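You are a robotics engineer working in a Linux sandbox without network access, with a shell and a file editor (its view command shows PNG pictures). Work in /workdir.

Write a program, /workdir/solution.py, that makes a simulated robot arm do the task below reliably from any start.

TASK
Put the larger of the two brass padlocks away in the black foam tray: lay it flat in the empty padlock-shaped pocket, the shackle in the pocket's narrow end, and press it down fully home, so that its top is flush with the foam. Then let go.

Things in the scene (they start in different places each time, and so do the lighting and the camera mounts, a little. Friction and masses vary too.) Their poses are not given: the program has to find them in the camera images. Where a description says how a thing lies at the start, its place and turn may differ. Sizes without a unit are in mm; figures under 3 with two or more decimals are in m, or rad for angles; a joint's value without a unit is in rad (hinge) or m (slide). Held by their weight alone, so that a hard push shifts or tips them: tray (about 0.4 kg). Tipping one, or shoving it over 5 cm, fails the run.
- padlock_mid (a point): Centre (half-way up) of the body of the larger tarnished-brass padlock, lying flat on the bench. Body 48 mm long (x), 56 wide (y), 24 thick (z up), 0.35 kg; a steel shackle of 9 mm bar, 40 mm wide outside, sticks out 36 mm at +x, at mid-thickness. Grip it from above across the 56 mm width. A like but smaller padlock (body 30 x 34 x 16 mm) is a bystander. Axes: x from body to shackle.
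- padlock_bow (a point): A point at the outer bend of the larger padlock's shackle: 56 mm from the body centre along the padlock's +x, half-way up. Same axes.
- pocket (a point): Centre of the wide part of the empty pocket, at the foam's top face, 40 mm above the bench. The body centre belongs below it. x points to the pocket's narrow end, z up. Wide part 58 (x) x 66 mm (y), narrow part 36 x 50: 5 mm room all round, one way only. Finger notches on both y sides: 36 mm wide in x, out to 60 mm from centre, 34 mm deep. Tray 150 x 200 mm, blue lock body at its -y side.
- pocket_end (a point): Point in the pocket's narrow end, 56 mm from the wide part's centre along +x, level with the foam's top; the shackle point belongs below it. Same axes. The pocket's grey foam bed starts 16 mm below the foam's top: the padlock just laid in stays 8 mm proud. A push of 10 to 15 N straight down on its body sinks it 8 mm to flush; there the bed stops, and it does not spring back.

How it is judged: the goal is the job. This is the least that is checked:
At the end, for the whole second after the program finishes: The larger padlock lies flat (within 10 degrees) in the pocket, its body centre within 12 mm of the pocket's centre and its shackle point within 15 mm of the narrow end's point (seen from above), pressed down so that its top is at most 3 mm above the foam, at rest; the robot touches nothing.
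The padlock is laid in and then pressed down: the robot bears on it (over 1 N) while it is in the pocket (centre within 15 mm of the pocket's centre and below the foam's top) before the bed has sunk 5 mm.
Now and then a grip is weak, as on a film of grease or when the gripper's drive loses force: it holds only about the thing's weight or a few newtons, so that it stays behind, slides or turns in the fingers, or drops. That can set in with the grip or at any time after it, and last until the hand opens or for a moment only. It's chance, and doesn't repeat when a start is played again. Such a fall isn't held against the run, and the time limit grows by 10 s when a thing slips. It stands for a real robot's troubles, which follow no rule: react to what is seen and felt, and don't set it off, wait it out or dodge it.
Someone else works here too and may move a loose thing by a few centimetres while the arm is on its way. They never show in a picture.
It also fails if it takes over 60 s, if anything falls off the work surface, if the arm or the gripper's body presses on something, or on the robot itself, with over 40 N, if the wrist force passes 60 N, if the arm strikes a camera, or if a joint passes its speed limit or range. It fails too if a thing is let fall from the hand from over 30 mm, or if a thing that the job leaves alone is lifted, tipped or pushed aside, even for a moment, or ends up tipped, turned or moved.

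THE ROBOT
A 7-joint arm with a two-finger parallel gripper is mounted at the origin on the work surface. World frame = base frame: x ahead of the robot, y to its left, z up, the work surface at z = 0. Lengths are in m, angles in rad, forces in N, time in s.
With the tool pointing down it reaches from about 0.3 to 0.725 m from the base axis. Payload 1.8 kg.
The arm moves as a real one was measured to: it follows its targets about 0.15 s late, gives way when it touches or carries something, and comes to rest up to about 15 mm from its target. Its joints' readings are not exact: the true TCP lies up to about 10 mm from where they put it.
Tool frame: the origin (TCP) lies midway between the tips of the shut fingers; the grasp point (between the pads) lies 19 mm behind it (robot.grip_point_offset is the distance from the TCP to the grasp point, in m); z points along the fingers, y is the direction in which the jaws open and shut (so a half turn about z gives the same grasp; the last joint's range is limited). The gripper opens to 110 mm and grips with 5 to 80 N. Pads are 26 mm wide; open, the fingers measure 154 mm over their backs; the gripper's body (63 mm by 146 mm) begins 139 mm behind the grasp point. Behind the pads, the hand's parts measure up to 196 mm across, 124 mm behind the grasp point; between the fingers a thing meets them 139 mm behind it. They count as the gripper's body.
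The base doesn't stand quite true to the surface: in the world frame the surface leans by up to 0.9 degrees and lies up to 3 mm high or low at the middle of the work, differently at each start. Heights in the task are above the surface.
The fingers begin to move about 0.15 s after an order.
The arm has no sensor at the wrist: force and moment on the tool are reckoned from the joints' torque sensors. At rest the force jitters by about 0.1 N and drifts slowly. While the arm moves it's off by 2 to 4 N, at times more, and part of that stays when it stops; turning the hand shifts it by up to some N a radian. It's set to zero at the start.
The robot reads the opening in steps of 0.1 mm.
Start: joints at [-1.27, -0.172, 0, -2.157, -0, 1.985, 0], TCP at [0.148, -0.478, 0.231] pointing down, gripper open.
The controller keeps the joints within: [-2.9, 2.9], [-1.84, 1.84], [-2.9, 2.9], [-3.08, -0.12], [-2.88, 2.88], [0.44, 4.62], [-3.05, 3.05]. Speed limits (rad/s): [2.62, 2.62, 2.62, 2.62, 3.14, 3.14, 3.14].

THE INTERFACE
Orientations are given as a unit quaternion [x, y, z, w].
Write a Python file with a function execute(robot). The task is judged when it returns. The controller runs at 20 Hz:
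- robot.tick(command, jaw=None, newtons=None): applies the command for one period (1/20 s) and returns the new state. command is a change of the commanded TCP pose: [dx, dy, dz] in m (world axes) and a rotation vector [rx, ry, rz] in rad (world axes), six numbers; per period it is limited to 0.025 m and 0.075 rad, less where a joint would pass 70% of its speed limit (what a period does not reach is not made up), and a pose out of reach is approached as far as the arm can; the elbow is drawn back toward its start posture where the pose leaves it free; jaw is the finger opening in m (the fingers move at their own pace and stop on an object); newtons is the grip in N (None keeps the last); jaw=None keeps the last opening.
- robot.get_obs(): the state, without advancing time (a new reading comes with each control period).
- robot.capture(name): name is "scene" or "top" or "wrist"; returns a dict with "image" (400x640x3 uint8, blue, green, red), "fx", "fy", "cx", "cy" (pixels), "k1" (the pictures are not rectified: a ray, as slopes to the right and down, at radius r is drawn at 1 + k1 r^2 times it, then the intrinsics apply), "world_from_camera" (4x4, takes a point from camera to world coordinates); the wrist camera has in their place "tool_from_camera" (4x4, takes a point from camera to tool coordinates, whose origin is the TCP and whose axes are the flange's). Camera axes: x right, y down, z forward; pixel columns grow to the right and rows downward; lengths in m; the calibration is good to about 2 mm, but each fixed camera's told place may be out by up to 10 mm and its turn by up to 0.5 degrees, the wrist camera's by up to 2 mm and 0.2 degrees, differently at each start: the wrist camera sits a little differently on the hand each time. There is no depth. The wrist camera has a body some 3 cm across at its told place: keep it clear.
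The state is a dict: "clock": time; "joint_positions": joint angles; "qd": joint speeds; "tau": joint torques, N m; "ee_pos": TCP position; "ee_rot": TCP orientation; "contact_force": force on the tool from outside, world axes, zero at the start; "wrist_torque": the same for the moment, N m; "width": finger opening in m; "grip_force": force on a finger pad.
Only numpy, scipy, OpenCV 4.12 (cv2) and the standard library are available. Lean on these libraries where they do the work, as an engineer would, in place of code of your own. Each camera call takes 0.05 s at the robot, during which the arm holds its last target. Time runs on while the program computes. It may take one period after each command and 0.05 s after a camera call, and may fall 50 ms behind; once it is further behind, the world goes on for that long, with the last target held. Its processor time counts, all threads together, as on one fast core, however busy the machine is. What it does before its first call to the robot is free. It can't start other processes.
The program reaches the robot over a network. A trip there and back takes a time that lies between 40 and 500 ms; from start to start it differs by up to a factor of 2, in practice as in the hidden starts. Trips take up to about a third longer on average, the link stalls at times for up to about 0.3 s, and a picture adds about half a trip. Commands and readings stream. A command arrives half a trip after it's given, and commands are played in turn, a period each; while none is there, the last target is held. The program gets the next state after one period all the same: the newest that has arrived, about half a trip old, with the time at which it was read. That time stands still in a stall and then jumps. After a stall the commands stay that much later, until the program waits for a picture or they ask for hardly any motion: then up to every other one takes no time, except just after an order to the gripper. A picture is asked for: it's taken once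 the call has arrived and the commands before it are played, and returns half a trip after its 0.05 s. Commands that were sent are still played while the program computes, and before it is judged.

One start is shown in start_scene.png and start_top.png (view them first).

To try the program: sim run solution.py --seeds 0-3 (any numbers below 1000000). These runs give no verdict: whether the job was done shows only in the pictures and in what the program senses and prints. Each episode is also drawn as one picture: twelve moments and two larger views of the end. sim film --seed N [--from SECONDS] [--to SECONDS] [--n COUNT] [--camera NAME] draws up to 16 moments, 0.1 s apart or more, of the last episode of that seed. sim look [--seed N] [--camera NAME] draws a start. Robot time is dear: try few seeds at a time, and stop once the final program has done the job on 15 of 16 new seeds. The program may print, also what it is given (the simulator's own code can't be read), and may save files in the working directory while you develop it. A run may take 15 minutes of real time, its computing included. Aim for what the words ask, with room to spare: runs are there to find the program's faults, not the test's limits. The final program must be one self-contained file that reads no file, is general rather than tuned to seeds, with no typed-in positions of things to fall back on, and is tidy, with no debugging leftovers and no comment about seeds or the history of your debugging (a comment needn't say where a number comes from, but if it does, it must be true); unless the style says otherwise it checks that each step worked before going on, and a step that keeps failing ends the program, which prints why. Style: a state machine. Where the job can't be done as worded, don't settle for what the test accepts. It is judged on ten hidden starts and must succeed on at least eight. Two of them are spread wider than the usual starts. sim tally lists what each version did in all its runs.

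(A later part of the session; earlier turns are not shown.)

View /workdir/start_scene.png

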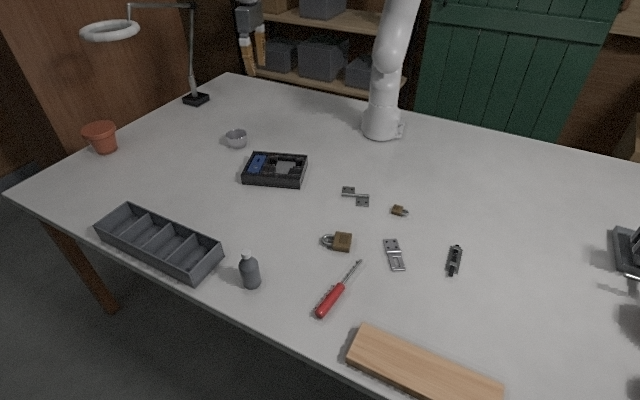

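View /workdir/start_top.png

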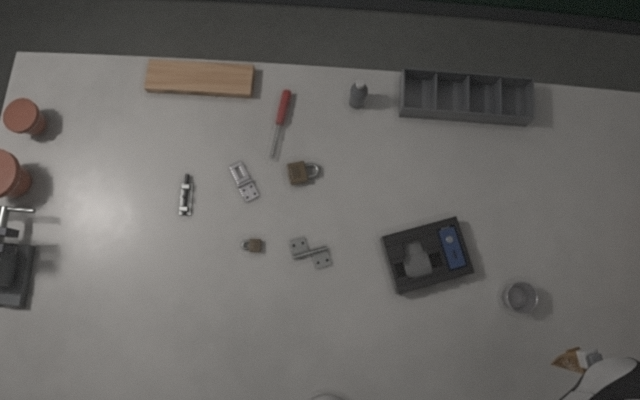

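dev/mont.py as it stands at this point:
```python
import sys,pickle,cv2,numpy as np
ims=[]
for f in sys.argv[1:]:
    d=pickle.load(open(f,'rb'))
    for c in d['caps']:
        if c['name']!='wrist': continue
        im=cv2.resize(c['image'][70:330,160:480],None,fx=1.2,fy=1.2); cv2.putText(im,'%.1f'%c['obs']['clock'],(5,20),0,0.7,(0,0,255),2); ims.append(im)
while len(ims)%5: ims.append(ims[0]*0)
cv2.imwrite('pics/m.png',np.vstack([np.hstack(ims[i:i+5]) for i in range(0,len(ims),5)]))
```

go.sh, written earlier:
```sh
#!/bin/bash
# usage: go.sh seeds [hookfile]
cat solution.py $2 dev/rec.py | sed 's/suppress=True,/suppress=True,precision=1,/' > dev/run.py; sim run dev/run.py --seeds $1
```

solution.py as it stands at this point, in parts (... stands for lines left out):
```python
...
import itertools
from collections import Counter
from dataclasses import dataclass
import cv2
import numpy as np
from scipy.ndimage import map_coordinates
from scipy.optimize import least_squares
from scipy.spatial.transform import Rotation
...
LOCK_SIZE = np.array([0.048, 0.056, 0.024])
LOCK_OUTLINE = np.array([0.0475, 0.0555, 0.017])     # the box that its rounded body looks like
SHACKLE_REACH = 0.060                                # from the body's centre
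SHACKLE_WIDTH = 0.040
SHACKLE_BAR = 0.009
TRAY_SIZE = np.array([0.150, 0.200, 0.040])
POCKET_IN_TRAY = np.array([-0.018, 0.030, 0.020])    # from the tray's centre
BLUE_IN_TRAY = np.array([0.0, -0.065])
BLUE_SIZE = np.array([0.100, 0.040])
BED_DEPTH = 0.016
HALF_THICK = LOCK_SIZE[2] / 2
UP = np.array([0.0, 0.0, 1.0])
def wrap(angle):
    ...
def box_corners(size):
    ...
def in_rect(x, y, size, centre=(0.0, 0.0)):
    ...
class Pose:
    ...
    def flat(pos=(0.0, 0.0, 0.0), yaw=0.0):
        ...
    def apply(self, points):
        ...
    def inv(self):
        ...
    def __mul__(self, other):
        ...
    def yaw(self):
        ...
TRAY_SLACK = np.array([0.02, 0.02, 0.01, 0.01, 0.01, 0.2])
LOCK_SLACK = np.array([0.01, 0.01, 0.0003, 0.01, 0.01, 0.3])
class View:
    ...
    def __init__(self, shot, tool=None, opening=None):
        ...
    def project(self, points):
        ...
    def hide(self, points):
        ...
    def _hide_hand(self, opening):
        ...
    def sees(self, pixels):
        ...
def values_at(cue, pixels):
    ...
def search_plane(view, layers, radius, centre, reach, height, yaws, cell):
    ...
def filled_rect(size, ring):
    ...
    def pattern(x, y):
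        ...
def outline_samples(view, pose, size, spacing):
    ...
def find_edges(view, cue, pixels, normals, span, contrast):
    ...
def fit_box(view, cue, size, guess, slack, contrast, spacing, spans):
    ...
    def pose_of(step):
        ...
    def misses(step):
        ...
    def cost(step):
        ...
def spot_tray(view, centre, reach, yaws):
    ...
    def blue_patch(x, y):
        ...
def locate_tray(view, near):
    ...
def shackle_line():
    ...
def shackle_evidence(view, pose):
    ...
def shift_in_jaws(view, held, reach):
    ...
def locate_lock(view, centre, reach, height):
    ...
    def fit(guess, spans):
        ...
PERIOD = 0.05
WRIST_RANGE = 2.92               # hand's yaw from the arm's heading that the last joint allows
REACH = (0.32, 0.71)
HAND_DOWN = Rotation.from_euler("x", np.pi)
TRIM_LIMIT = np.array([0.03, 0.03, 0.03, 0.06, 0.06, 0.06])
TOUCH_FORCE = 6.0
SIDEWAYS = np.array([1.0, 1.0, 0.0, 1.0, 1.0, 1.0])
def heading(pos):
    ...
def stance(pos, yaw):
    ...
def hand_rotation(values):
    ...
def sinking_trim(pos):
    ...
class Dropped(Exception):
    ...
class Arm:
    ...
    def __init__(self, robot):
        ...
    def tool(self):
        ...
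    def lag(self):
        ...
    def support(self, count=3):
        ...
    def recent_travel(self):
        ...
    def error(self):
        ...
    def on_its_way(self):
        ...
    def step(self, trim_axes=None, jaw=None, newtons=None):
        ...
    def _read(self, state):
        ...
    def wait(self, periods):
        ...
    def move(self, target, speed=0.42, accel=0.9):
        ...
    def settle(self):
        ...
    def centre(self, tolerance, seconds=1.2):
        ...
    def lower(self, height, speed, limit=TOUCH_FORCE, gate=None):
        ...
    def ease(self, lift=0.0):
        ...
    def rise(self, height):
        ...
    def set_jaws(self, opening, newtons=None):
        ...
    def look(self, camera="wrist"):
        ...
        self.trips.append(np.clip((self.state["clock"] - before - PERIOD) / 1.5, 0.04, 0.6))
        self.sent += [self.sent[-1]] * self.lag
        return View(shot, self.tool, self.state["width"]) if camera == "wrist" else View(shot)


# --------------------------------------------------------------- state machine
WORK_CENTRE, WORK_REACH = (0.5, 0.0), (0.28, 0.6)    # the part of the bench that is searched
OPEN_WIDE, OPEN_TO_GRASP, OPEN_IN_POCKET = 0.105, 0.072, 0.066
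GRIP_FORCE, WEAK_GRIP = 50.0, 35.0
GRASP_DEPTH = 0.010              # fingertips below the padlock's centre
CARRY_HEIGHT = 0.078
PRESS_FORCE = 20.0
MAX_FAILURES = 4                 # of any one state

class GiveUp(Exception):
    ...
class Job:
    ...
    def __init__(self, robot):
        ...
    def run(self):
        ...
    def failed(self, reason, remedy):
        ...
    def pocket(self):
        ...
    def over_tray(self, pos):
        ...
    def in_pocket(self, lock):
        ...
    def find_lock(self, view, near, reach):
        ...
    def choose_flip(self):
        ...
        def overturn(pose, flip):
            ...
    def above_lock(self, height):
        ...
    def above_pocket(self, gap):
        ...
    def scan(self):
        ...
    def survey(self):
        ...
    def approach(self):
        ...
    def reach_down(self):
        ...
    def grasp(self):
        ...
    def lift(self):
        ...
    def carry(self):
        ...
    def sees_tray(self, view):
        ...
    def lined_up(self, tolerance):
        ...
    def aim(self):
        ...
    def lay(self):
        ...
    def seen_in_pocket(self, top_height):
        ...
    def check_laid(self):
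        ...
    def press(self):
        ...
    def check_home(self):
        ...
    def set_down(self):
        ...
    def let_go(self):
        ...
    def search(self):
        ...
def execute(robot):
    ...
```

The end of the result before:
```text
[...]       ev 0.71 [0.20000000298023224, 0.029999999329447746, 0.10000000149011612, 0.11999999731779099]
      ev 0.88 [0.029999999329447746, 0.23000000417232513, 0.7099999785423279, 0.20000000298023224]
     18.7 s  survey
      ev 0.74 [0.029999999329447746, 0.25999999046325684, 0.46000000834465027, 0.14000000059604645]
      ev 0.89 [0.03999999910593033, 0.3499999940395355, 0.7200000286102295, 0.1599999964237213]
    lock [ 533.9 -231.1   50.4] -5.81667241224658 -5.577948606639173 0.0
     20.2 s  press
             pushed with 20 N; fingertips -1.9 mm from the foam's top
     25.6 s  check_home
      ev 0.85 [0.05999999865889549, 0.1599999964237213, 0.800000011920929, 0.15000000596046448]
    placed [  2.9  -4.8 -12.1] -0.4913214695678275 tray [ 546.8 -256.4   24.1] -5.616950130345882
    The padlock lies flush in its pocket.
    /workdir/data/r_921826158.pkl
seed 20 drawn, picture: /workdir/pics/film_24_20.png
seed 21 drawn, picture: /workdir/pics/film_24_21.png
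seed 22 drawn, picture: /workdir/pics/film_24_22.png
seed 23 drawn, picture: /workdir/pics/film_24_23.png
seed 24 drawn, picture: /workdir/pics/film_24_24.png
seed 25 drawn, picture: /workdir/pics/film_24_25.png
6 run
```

```bash
cd /workdir; python3 - <<'E'
import pickle,numpy as np
for f in '921822780 921825097 921822635 921823106 921825733 921826158 921810967 921808984'.split():
    L=pickle.load(open('data/r_%s.pkl'%f,'rb'))['log']
    z=[o['ee_pos'][2]*1e3 for c,j,o in L if o['width']<0.002 and o['grip_force']>1.0]
    print(f,'sink %.1f'%(z[0]-min(z)))
E
python3 dev/mont.py data/r_921825097.pkl data/r_921822635.pkl
```

View /workdir/pics/m.png

```text
921822780 sink 7.9
921825097 sink 7.9
921822635 sink 8.0
921823106 sink 7.9
921825733 sink 9.1
921826158 sink 8.6
921810967 sink 10.8
921808984 sink 9.4
```

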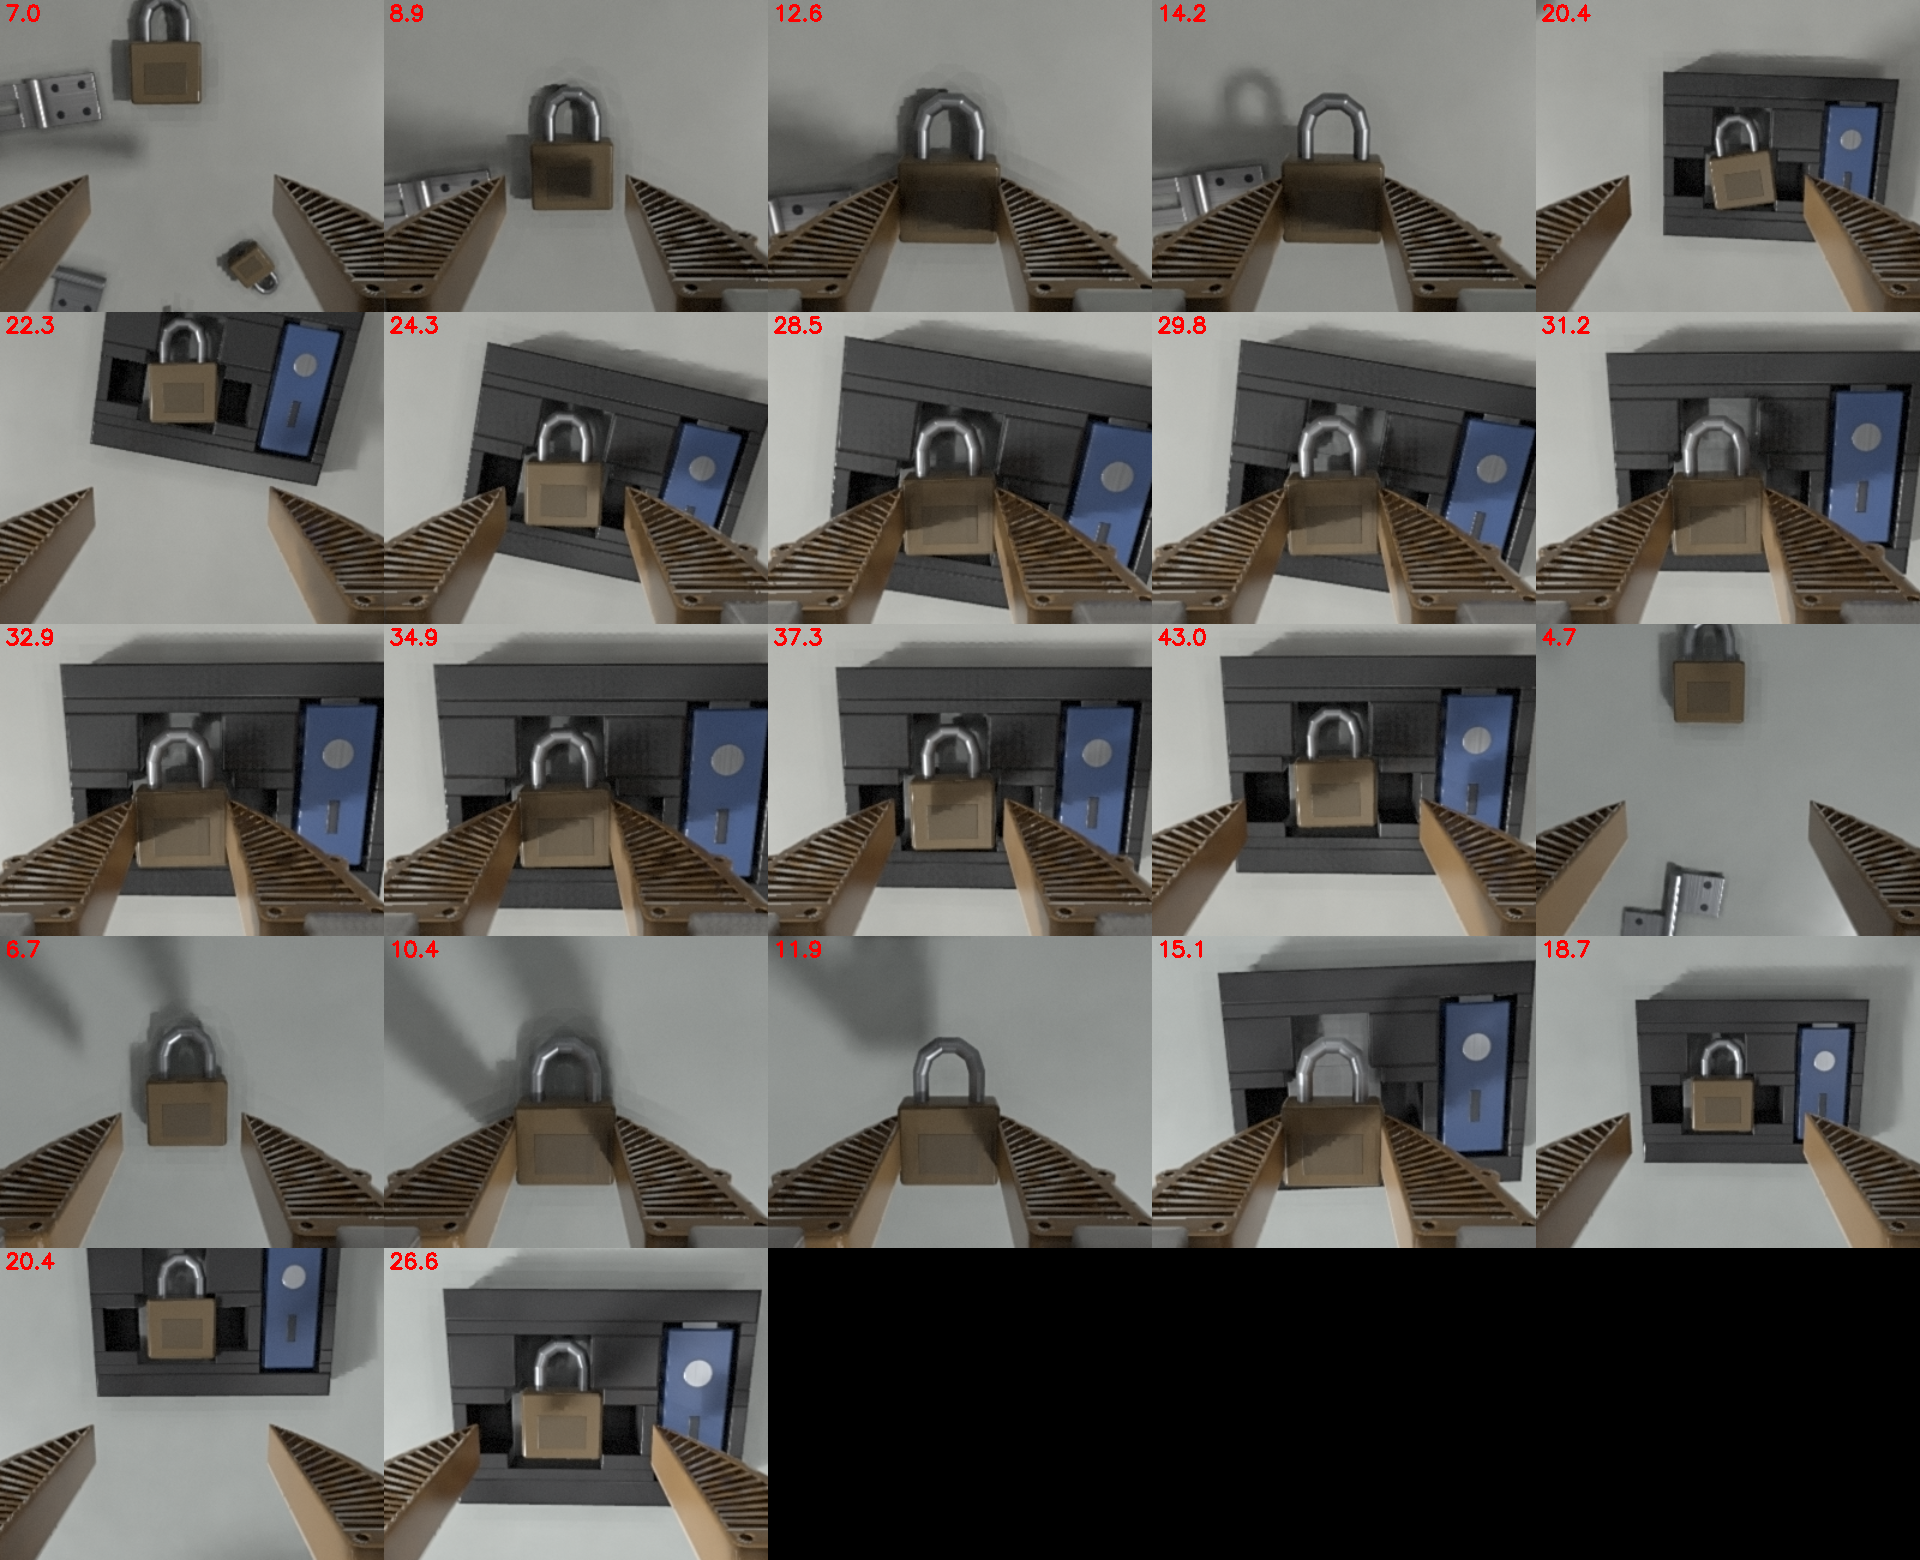

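```bash
cd /workdir; for s in $(seq 100 139); do sim look --seed $s --camera top; done | sed 's/picture: //' > dev/looks.txt
cat > dev/t9.py <<'E'
import sys,pickle,glob,io,contextlib; sys.path.insert(0,'.')
import solution as S
from solution import *
np.set_printoptions(precision=2,suppress=True,linewidth=200)
c=pickle.load(open('data/r_921825097.pkl','rb'))['caps'][0]
sp=S.search_plane; sc=[]
def w(*a): r=sp(*a); sc.append(r[2]); return r
S.search_plane=w; th=[]
for f in ['seed21']+open('dev/looks.txt').read().split():
    im=c['image'] if f=='seed21' else cv2.imread(f)
    v=View(dict(c,image=im)); sc.clear()
    with contextlib.redirect_stdout(io.StringIO()):
        t=spot_tray(v,(0.5,0),(0.33,0.6),np.radians(np.arange(0,360,6))); l=locate_lock(v,(0.5,0),(0.33,0.6),0.012)
    if l is None or t is None: print(f,sc,'NONE'); continue
    u=v.project(l.pos[None])[0].astype(int); print(f[-10:],np.array(sc),l.pos[:2],t.pos[:2],round(np.degrees(wrap(t.yaw))),'brass %.2f'%np.median(v.brass[u[1]-5:u[1]+6,u[0]-5:u[0]+6]))
    o=im.copy(); b=v.project(l.apply([[0.06,0,0]]))[0].astype(int); cv2.circle(o,tuple(b),1,(0,0,255),-1)
    th.append(cv2.resize(o[u[1]-50:u[1]+50,u[0]-50:u[0]+50],None,fx=2.2,fy=2.2))
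while len(th)%8: th.append(th[0]*0)
cv2.imwrite('pics/m.png',np.vstack([np.hstack(th[i:i+8]) for i in range(0,len(th),8)]))
E
python3 dev/t9.py
sed -i 's/0.105, 0.072, 0.066/0.105, 0.070, 0.066/' solution.py
(cat dev/hook_drop.py; echo "DELAYS=[12,20,27,33]"; echo '
_init=Job.__init__
def _i(s,r): _init(s,r); s.flip=np.pi
Job.__init__=_i') > dev/h.py; dev/go.sh 26-29 dev/h.py | grep -v "low r\| ev "
```

View /workdir/pics/m.png

```text
seed21 [1.12 0.67] [0.45 0.18] [ 0.6  -0.24] -18 brass 0.16
ook_16.png [1.03 0.7 ] [0.34 0.28] [ 0.49 -0.09] -18 brass 0.15
ook_17.png [1.07 0.82] [0.54 0.32] [ 0.57 -0.32] 6 brass 0.25
ook_18.png [1.06 0.83] [0.58 0.36] [ 0.41 -0.24] -6 brass 0.19
ook_19.png [0.98 0.83] [0.52 0.3 ] [ 0.6  -0.24] 18 brass 0.23
ook_20.png [1.03 0.86] [0.47 0.19] [ 0.44 -0.26] -18 brass 0.26
ook_21.png [1.17 0.87] [0.42 0.12] [ 0.49 -0.15] 6 brass 0.27
ook_22.png [0.94 0.65] [0.53 0.26] [ 0.48 -0.22] 6 brass 0.15
ook_23.png [1.12 0.86] [0.54 0.24] [ 0.46 -0.18] 12 brass 0.29
ook_24.png [1.11 0.87] [0.53 0.  ] [ 0.48 -0.22] -6 brass 0.27
ook_25.png [1.04 0.84] [0.56 0.2 ] [ 0.59 -0.24] -6 brass 0.25
ook_26.png [1.09 0.85] [0.39 0.27] [ 0.5  -0.16] 0 brass 0.21
ook_27.png [1.13 0.85] [0.49 0.05] [ 0.58 -0.32] 12 brass 0.29
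ook_28.png [0.92 0.83] [0.52 0.16] [ 0.58 -0.23] -18 brass 0.28
ook_29.png [1.03 0.84] [0.55 0.2 ] [ 0.46 -0.21] 6 brass 0.22
ook_30.png [1.02 0.86] [0.49 0.32] [ 0.45 -0.23] 18 brass 0.23
ook_31.png [1.01 0.85] [0.46 0.  ] [ 0.46 -0.24] 18 brass 0.24
/workdir/pics/look_32.png [0.9260491132736206, 0.5320017337799072] NONE
ook_33.png [1.08 0.85] [0.5  0.36] [ 0.63 -0.18] -6 brass 0.24
ook_34.png [1.11 0.81] [0.5  0.37] [ 0.53 -0.27] -12 brass 0.19
ook_35.png [1.07 0.85] [0.46 0.1 ] [ 0.59 -0.25] -12 brass 0.23
ook_36.png [0.95 0.83] [0.58 0.17] [ 0.62 -0.27] 12 brass 0.27
ook_37.png [1.11 0.82] [0.6  0.13] [ 0.61 -0.14] 6 brass 0.20
ook_38.png [1.06 0.71] [0.55 0.03] [ 0.64 -0.18] -12 brass 0.17
ook_39.png [0.98 0.85] [0.5  0.19] [ 0.43 -0.27] -12 brass 0.24
ook_40.png [0.95 0.86] [0.54 0.21] [ 0.6  -0.12] 12 brass 0.22
ook_41.png [1.09 0.69] [0.49 0.05] [ 0.63 -0.27] -12 brass 0.16
ook_42.png [1.1  0.86] [0.51 0.12] [ 0.5  -0.24] 24 brass 0.27
ook_43.png [1.05 0.76] [0.65 0.05] [ 0.43 -0.18] 18 brass 0.18
ook_44.png [1.11 0.86] [0.41 0.29] [ 0.45 -0.18] -6 brass 0.28
ook_45.png [1.03 0.83] [0.53 0.32] [ 0.6  -0.36] 18 brass 0.26
ook_46.png [1.04 0.83] [0.65 0.23] [ 0.56 -0.23] -12 brass 0.29
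ook_47.png [1.16 0.85] [0.49 0.24] [ 0.6 -0.1] -12 brass 0.26
ook_48.png [1.06 0.85] [0.43 0.04] [ 0.54 -0.2 ] 18 brass 0.25
ook_49.png [1.07 0.76] [0.6  0.19] [ 0.52 -0.26] 6 brass 0.17
ook_50.png [1.04 0.84] [0.61 0.3 ] [ 0.47 -0.17] 12 brass 0.27
ook_51.png [1.05 0.8 ] [0.36 0.29] [ 0.55 -0.23] 24 brass 0.19
ook_52.png [1.04 0.82] [0.49 0.15] [ 0.43 -0.17] -6 brass 0.19
ook_53.png [0.98 0.87] [0.44 0.18] [ 0.55 -0.34] 6 brass 0.24
ook_54.png [1.15 0.72] [0.58 0.27] [ 0.52 -0.21] 18 brass 0.17
ook_55.png [1.09 0.84] [0.52 0.2 ] [ 0.58 -0.12] -18 brass 0.22
seed 26: ran (43.0 s, 0.12 s of it while the program computed)
  peaks (forces smoothed over 0.04 s; joint_speed as a share of its limit): {'wrist_N': 9.02, 'joint_speed': 0.39}
  printed:
      0.0 s  scan
      0.8 s  survey
    lock [629.6 210.5  12. ] 173.11301346326243 173.86320056987475 3.141592653589793
      5.4 s  approach
    lock [627.4 209.5  12. ] 173.0419980257067
      7.1 s  reach_down
    touch-est -0.7678021378257731
     10.0 s  grasp
    grasp [ -0.5  -0.  -11.1] [ 0.5 -0.5  0. ] 0.88 0.055176 10.816047991611413
             the grip is weak
     10.9 s  let_go
     12.4 s  survey
    lock [628.8 210.4  11.2] 173.1810088572121 173.0419980257067 3.141592653589793
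     14.1 s  approach
    lock [626.5 210.4  11.2] 173.24462432210893
     15.8 s  reach_down
    touch-est -0.7782346777163752
     18.9 s  grasp
    grasp [ -0.5  -0.  -10.7] [ 0.5 -1.   0. ] 0.9 0.053124000000000005 50.08440801563893
     19.9 s  lift
    held [-0.5 -1.   0. ] 0.97 49.999972124004444
     21.3 s  carry
    FORCED DROP at 22.3417 [617.4 148.5  69. ]
             the padlock slipped out of the jaws
     22.9 s  search
     24.8 s  survey
    lock [567.9  49.   10.5] 160.69916561434104 161.36326474720363 3.141592653589793
     26.9 s  approach
    lock [561.7  50.9  10.5] 161.4523310425306
     28.6 s  reach_down
    touch-est 4.196524213701008
     31.2 s  grasp
    grasp [ 3.   0.  -9.5] [-3. -2.  0.] 0.85 0.053124000000000005 50.030097904992715
     32.1 s  lift
    held [-0.5 -2.5  0. ] 0.93 49.700245280871655
     33.5 s  carry
     36.9 s  aim
    held (array([0., 0., 0.]), np.float32(0.92467636)) 49.70121192440509
    tray [ 450. -170.   20.] 12.0 [ -1.6  -0.4 -22. ]
             the tray's outline isn't clear
     38.0 s  aim
    held (array([ 0., -0.,  0.]), np.float32(0.9563433)) 49.70108756634193
    tray [ 450. -170.   20.] 12.0 [ -9.7   1.5 -42.4]
             the tray's outline isn't clear
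     39.2 s  aim
    held (array([ 0., -0.,  0.]), np.float32(0.91495395)) 49.70117716236565
    tray [ 450. -170.   20.] 12.0 [ -8.6   1.3 -62.5]
             the tray's outline isn't clear
     40.4 s  aim
    held (array([-0.,  0.,  0.]), np.float32(0.84833455)) 49.70118955149335
    tray [ 450. -170.   20.] 12.0 [ -8.7   1.7 -82.2]
    Stopped: aim keeps failing: the tray's outline isn't clear
    /workdir/data/r_921847799.pkl
seed 27: ran (41.31 s, 0.28 s of it while the program computed)
  peaks (forces smoothed over 0.04 s; joint_speed as a share of its limit): {'wrist_N': 23.55, 'joint_speed': 0.43}; upsets: ['padlock was moved 32 mm at 3.8 s']
  printed:
      0.0 s  scan
      0.8 s  survey
    lock [462.  156.6  12. ] 127.51813145895268 126.13814428240036 0.0
      5.6 s  approach
    lock [463.4 158.3  12. ] 127.95597163591152
      7.4 s  reach_down
    touch-est 4.788459753833848
      9.9 s  grasp
    grasp [  3.    0.  -11.1] [ 3.  -0.5  0. ] 0.86 0.053808 50.10382450749603
     10.7 s  lift
    held [ 0.5 -0.5  0. ] 0.96 49.93228110075506
     12.1 s  carry
    FORCED DROP at 13.125 [484.4  99.6  74.6]
             the padlock slipped out of the jaws
     13.7 s  search
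     15.4 s  survey
    lock [505.1 -11.9  16.8] 157.37808776663428 157.89928518211212 0.0
     18.6 s  approach
    lock [505.   -9.5  16.8] 157.20106201844516
     20.2 s  reach_down
    touch-est -1.27879733728678
     23.0 s  grasp
    grasp [  1.5   0.  -11.2] [ 1.5 -0.5  0. ] 0.83 0.053808 50.275524205183046
     23.8 s  lift
    held [-0.5 -1.   0. ] 0.96 49.9735260309842
     25.2 s  carry
     28.8 s  aim
    held (array([0., 0., 0.]), np.float32(0.9009362)) 49.97351609371549
    tray [ 526.9 -205.5   21.6] -7.722480710442891 [ -5.1  -1.3 -25. ]
    held (array([0., 0., 0.]), np.float32(0.90383047)) 49.97349465172533
    tray [ 527.6 -205.6   22.3] -7.751976786328634 [-0.   0.8  0.1]
     30.9 s  lay
    lay 0.9914959214524198
     34.3 s  check_laid
    placed [ 1.8 -3.3 -4. ] 0.4355212676320467 tray [ 526.5 -205.7   21.5] -7.652307640992415
     35.0 s  press
             pushed with 21 N; fingertips +0.2 mm from the foam's top
     39.2 s  check_home
    placed [  1.6  -1.8 -12. ] 0.47001300542248037 tray [ 527.1 -206.3   21.4] -7.788863040604711
    The padlock lies flush in its pocket.
    /workdir/data/r_921846054.pkl
seed 28: ran (45.14 s, 0.33 s of it while the program computed)
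  peaks (forces smoothed over 0.04 s; joint_speed as a share of its limit): {'wrist_N': 25.93, 'joint_speed': 0.43}
  printed:
      0.0 s  scan
      0.8 s  survey
    lock [640.8 204.7  12. ] 127.83861509205266 130.38787570708064 3.141592653589793
      6.0 s  approach
    lock [635.4 208.7  12. ] 128.03856788218508
      7.9 s  reach_down
    touch-est 6.608989799107974
     10.6 s  grasp
    grasp [  6.    0.  -11.1] [-6. -1.  0.] 0.9 0.053808 50.13217396674975
     11.6 s  lift
    held [ 0.5 -1.   0. ] 0.95 49.96179664706119
     13.1 s  carry
    FORCED DROP at 14.05 [631.8 192.9  67.8]
             the padlock slipped out of the jaws
     14.7 s  search
     16.5 s  survey
    lock [604.  160.1  18.6] 153.70286235953907 154.22503724455828 3.141592653589793
     18.5 s  approach
    lock [599.3 161.2  18.6] 154.0247743680635
     20.3 s  reach_down
    touch-est -0.5926867288550339
     23.2 s  grasp
    grasp [  4.    0.  -11.2] [-4. -1.  0.] 0.87 0.053124000000000005 50.035103706528616
     24.2 s  lift
    held [ 0.  -0.5  0. ] 0.89 49.99672476526712
     25.7 s  carry
     30.1 s  aim
    held (array([ 0., -0.,  0.]), np.float32(0.8700774)) 49.99664505619194
    tray [483.8 -61.5  18.1] -21.206764732037723 [ 14.6 -18.5 -24.9]
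    held (array([ 0., -0.,  0.]), np.float32(0.87225354)) 49.996067749718804
    tray [481.5 -57.8  22.2] -21.114278151986753 [-2.3  3.1  3.8]
    held (array([0., 0., 0.]), np.float32(0.81880665)) 49.996167239546594
    tray [481.2 -57.6  21.9] -21.17732680401884 [-1.9  0.2  4.1]
     34.7 s  lay
    lay 2.8635081098385315
     37.8 s  check_laid
    placed [ 1.1 -0.8 -4. ] 2.1366181698840148 tray [482.2 -58.5  21.5] -21.263367979257637
     38.6 s  press
             pushed with 20 N; fingertips -0.2 mm from the foam's top
     42.9 s  check_home
    placed [  2.8  -0.8 -12. ] -0.4556731392518824 tray [482.2 -58.5  21.2] -21.208984442839864
    The padlock lies flush in its pocket.
    /workdir/data/r_921846765.pkl
seed 29: ran (28.95 s, 0.28 s of it while the program computed)
  peaks (forces smoothed over 0.04 s; joint_speed as a share of its limit): {'wrist_N': 15.25, 'joint_speed': 0.4}
  printed:
      0.0 s  scan
      0.8 s  survey
    lock [429.2 -55.   12. ] 76.68223685039827 76.91294967640661 0.0
      4.6 s  approach
    lock [430.2 -55.5  12. ] 76.65889515077927
      6.2 s  reach_down
    touch-est 4.021138378003608
      8.7 s  grasp
    grasp [  2.   0. -11.] [2.  0.5 0. ] 0.89 0.053808 50.20175811490844
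      9.8 s  lift
    held [0.  0.5 0. ] 0.97 49.96041174216771
     11.2 s  carry
    FORCED DROP at 12.2167 [471.6 -64.9  76.6]
             the padlock slipped out of the jaws
     12.8 s  search
     14.5 s  survey
    lock [515.3 -69.9  52.7] 21.450002472344213 20.86630387240725 0.0
     16.3 s  approach
    lock [507.3 -79.8  16. ] 20.230807388731716
             the padlock has been moved
     17.9 s  survey
    lock [515.  -69.9  52.7] 21.49388654831225 20.230807388731716 0.0
     19.5 s  approach
    lock [507.1 -78.6  16. ] 19.117919733735032
             the padlock has been moved
     21.2 s  survey
    lock [515.  -69.9  52.7] 21.442905913933373 19.117919733735032 0.0
     22.8 s  approach
    lock [506.7 -79.8  16. ] 21.502263201503126
             the padlock has been moved
     24.4 s  survey
    lock [515.  -70.   52.7] 21.447462705786283 21.502263201503126 0.0
     25.9 s  approach
    lock [507.1 -79.2  16. ] 17.7337691573615
    Stopped: approach keeps failing: the padlock has been moved
    /workdir/data/r_921845208.pkl
seed 26 drawn, picture: /workdir/pics/film_28_26.png
seed 27 drawn, picture: /workdir/pics/film_28_27.png
seed 28 drawn, picture: /workdir/pics/film_28_28.png
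seed 29 drawn, picture: /workdir/pics/film_28_29.png
4 run
```

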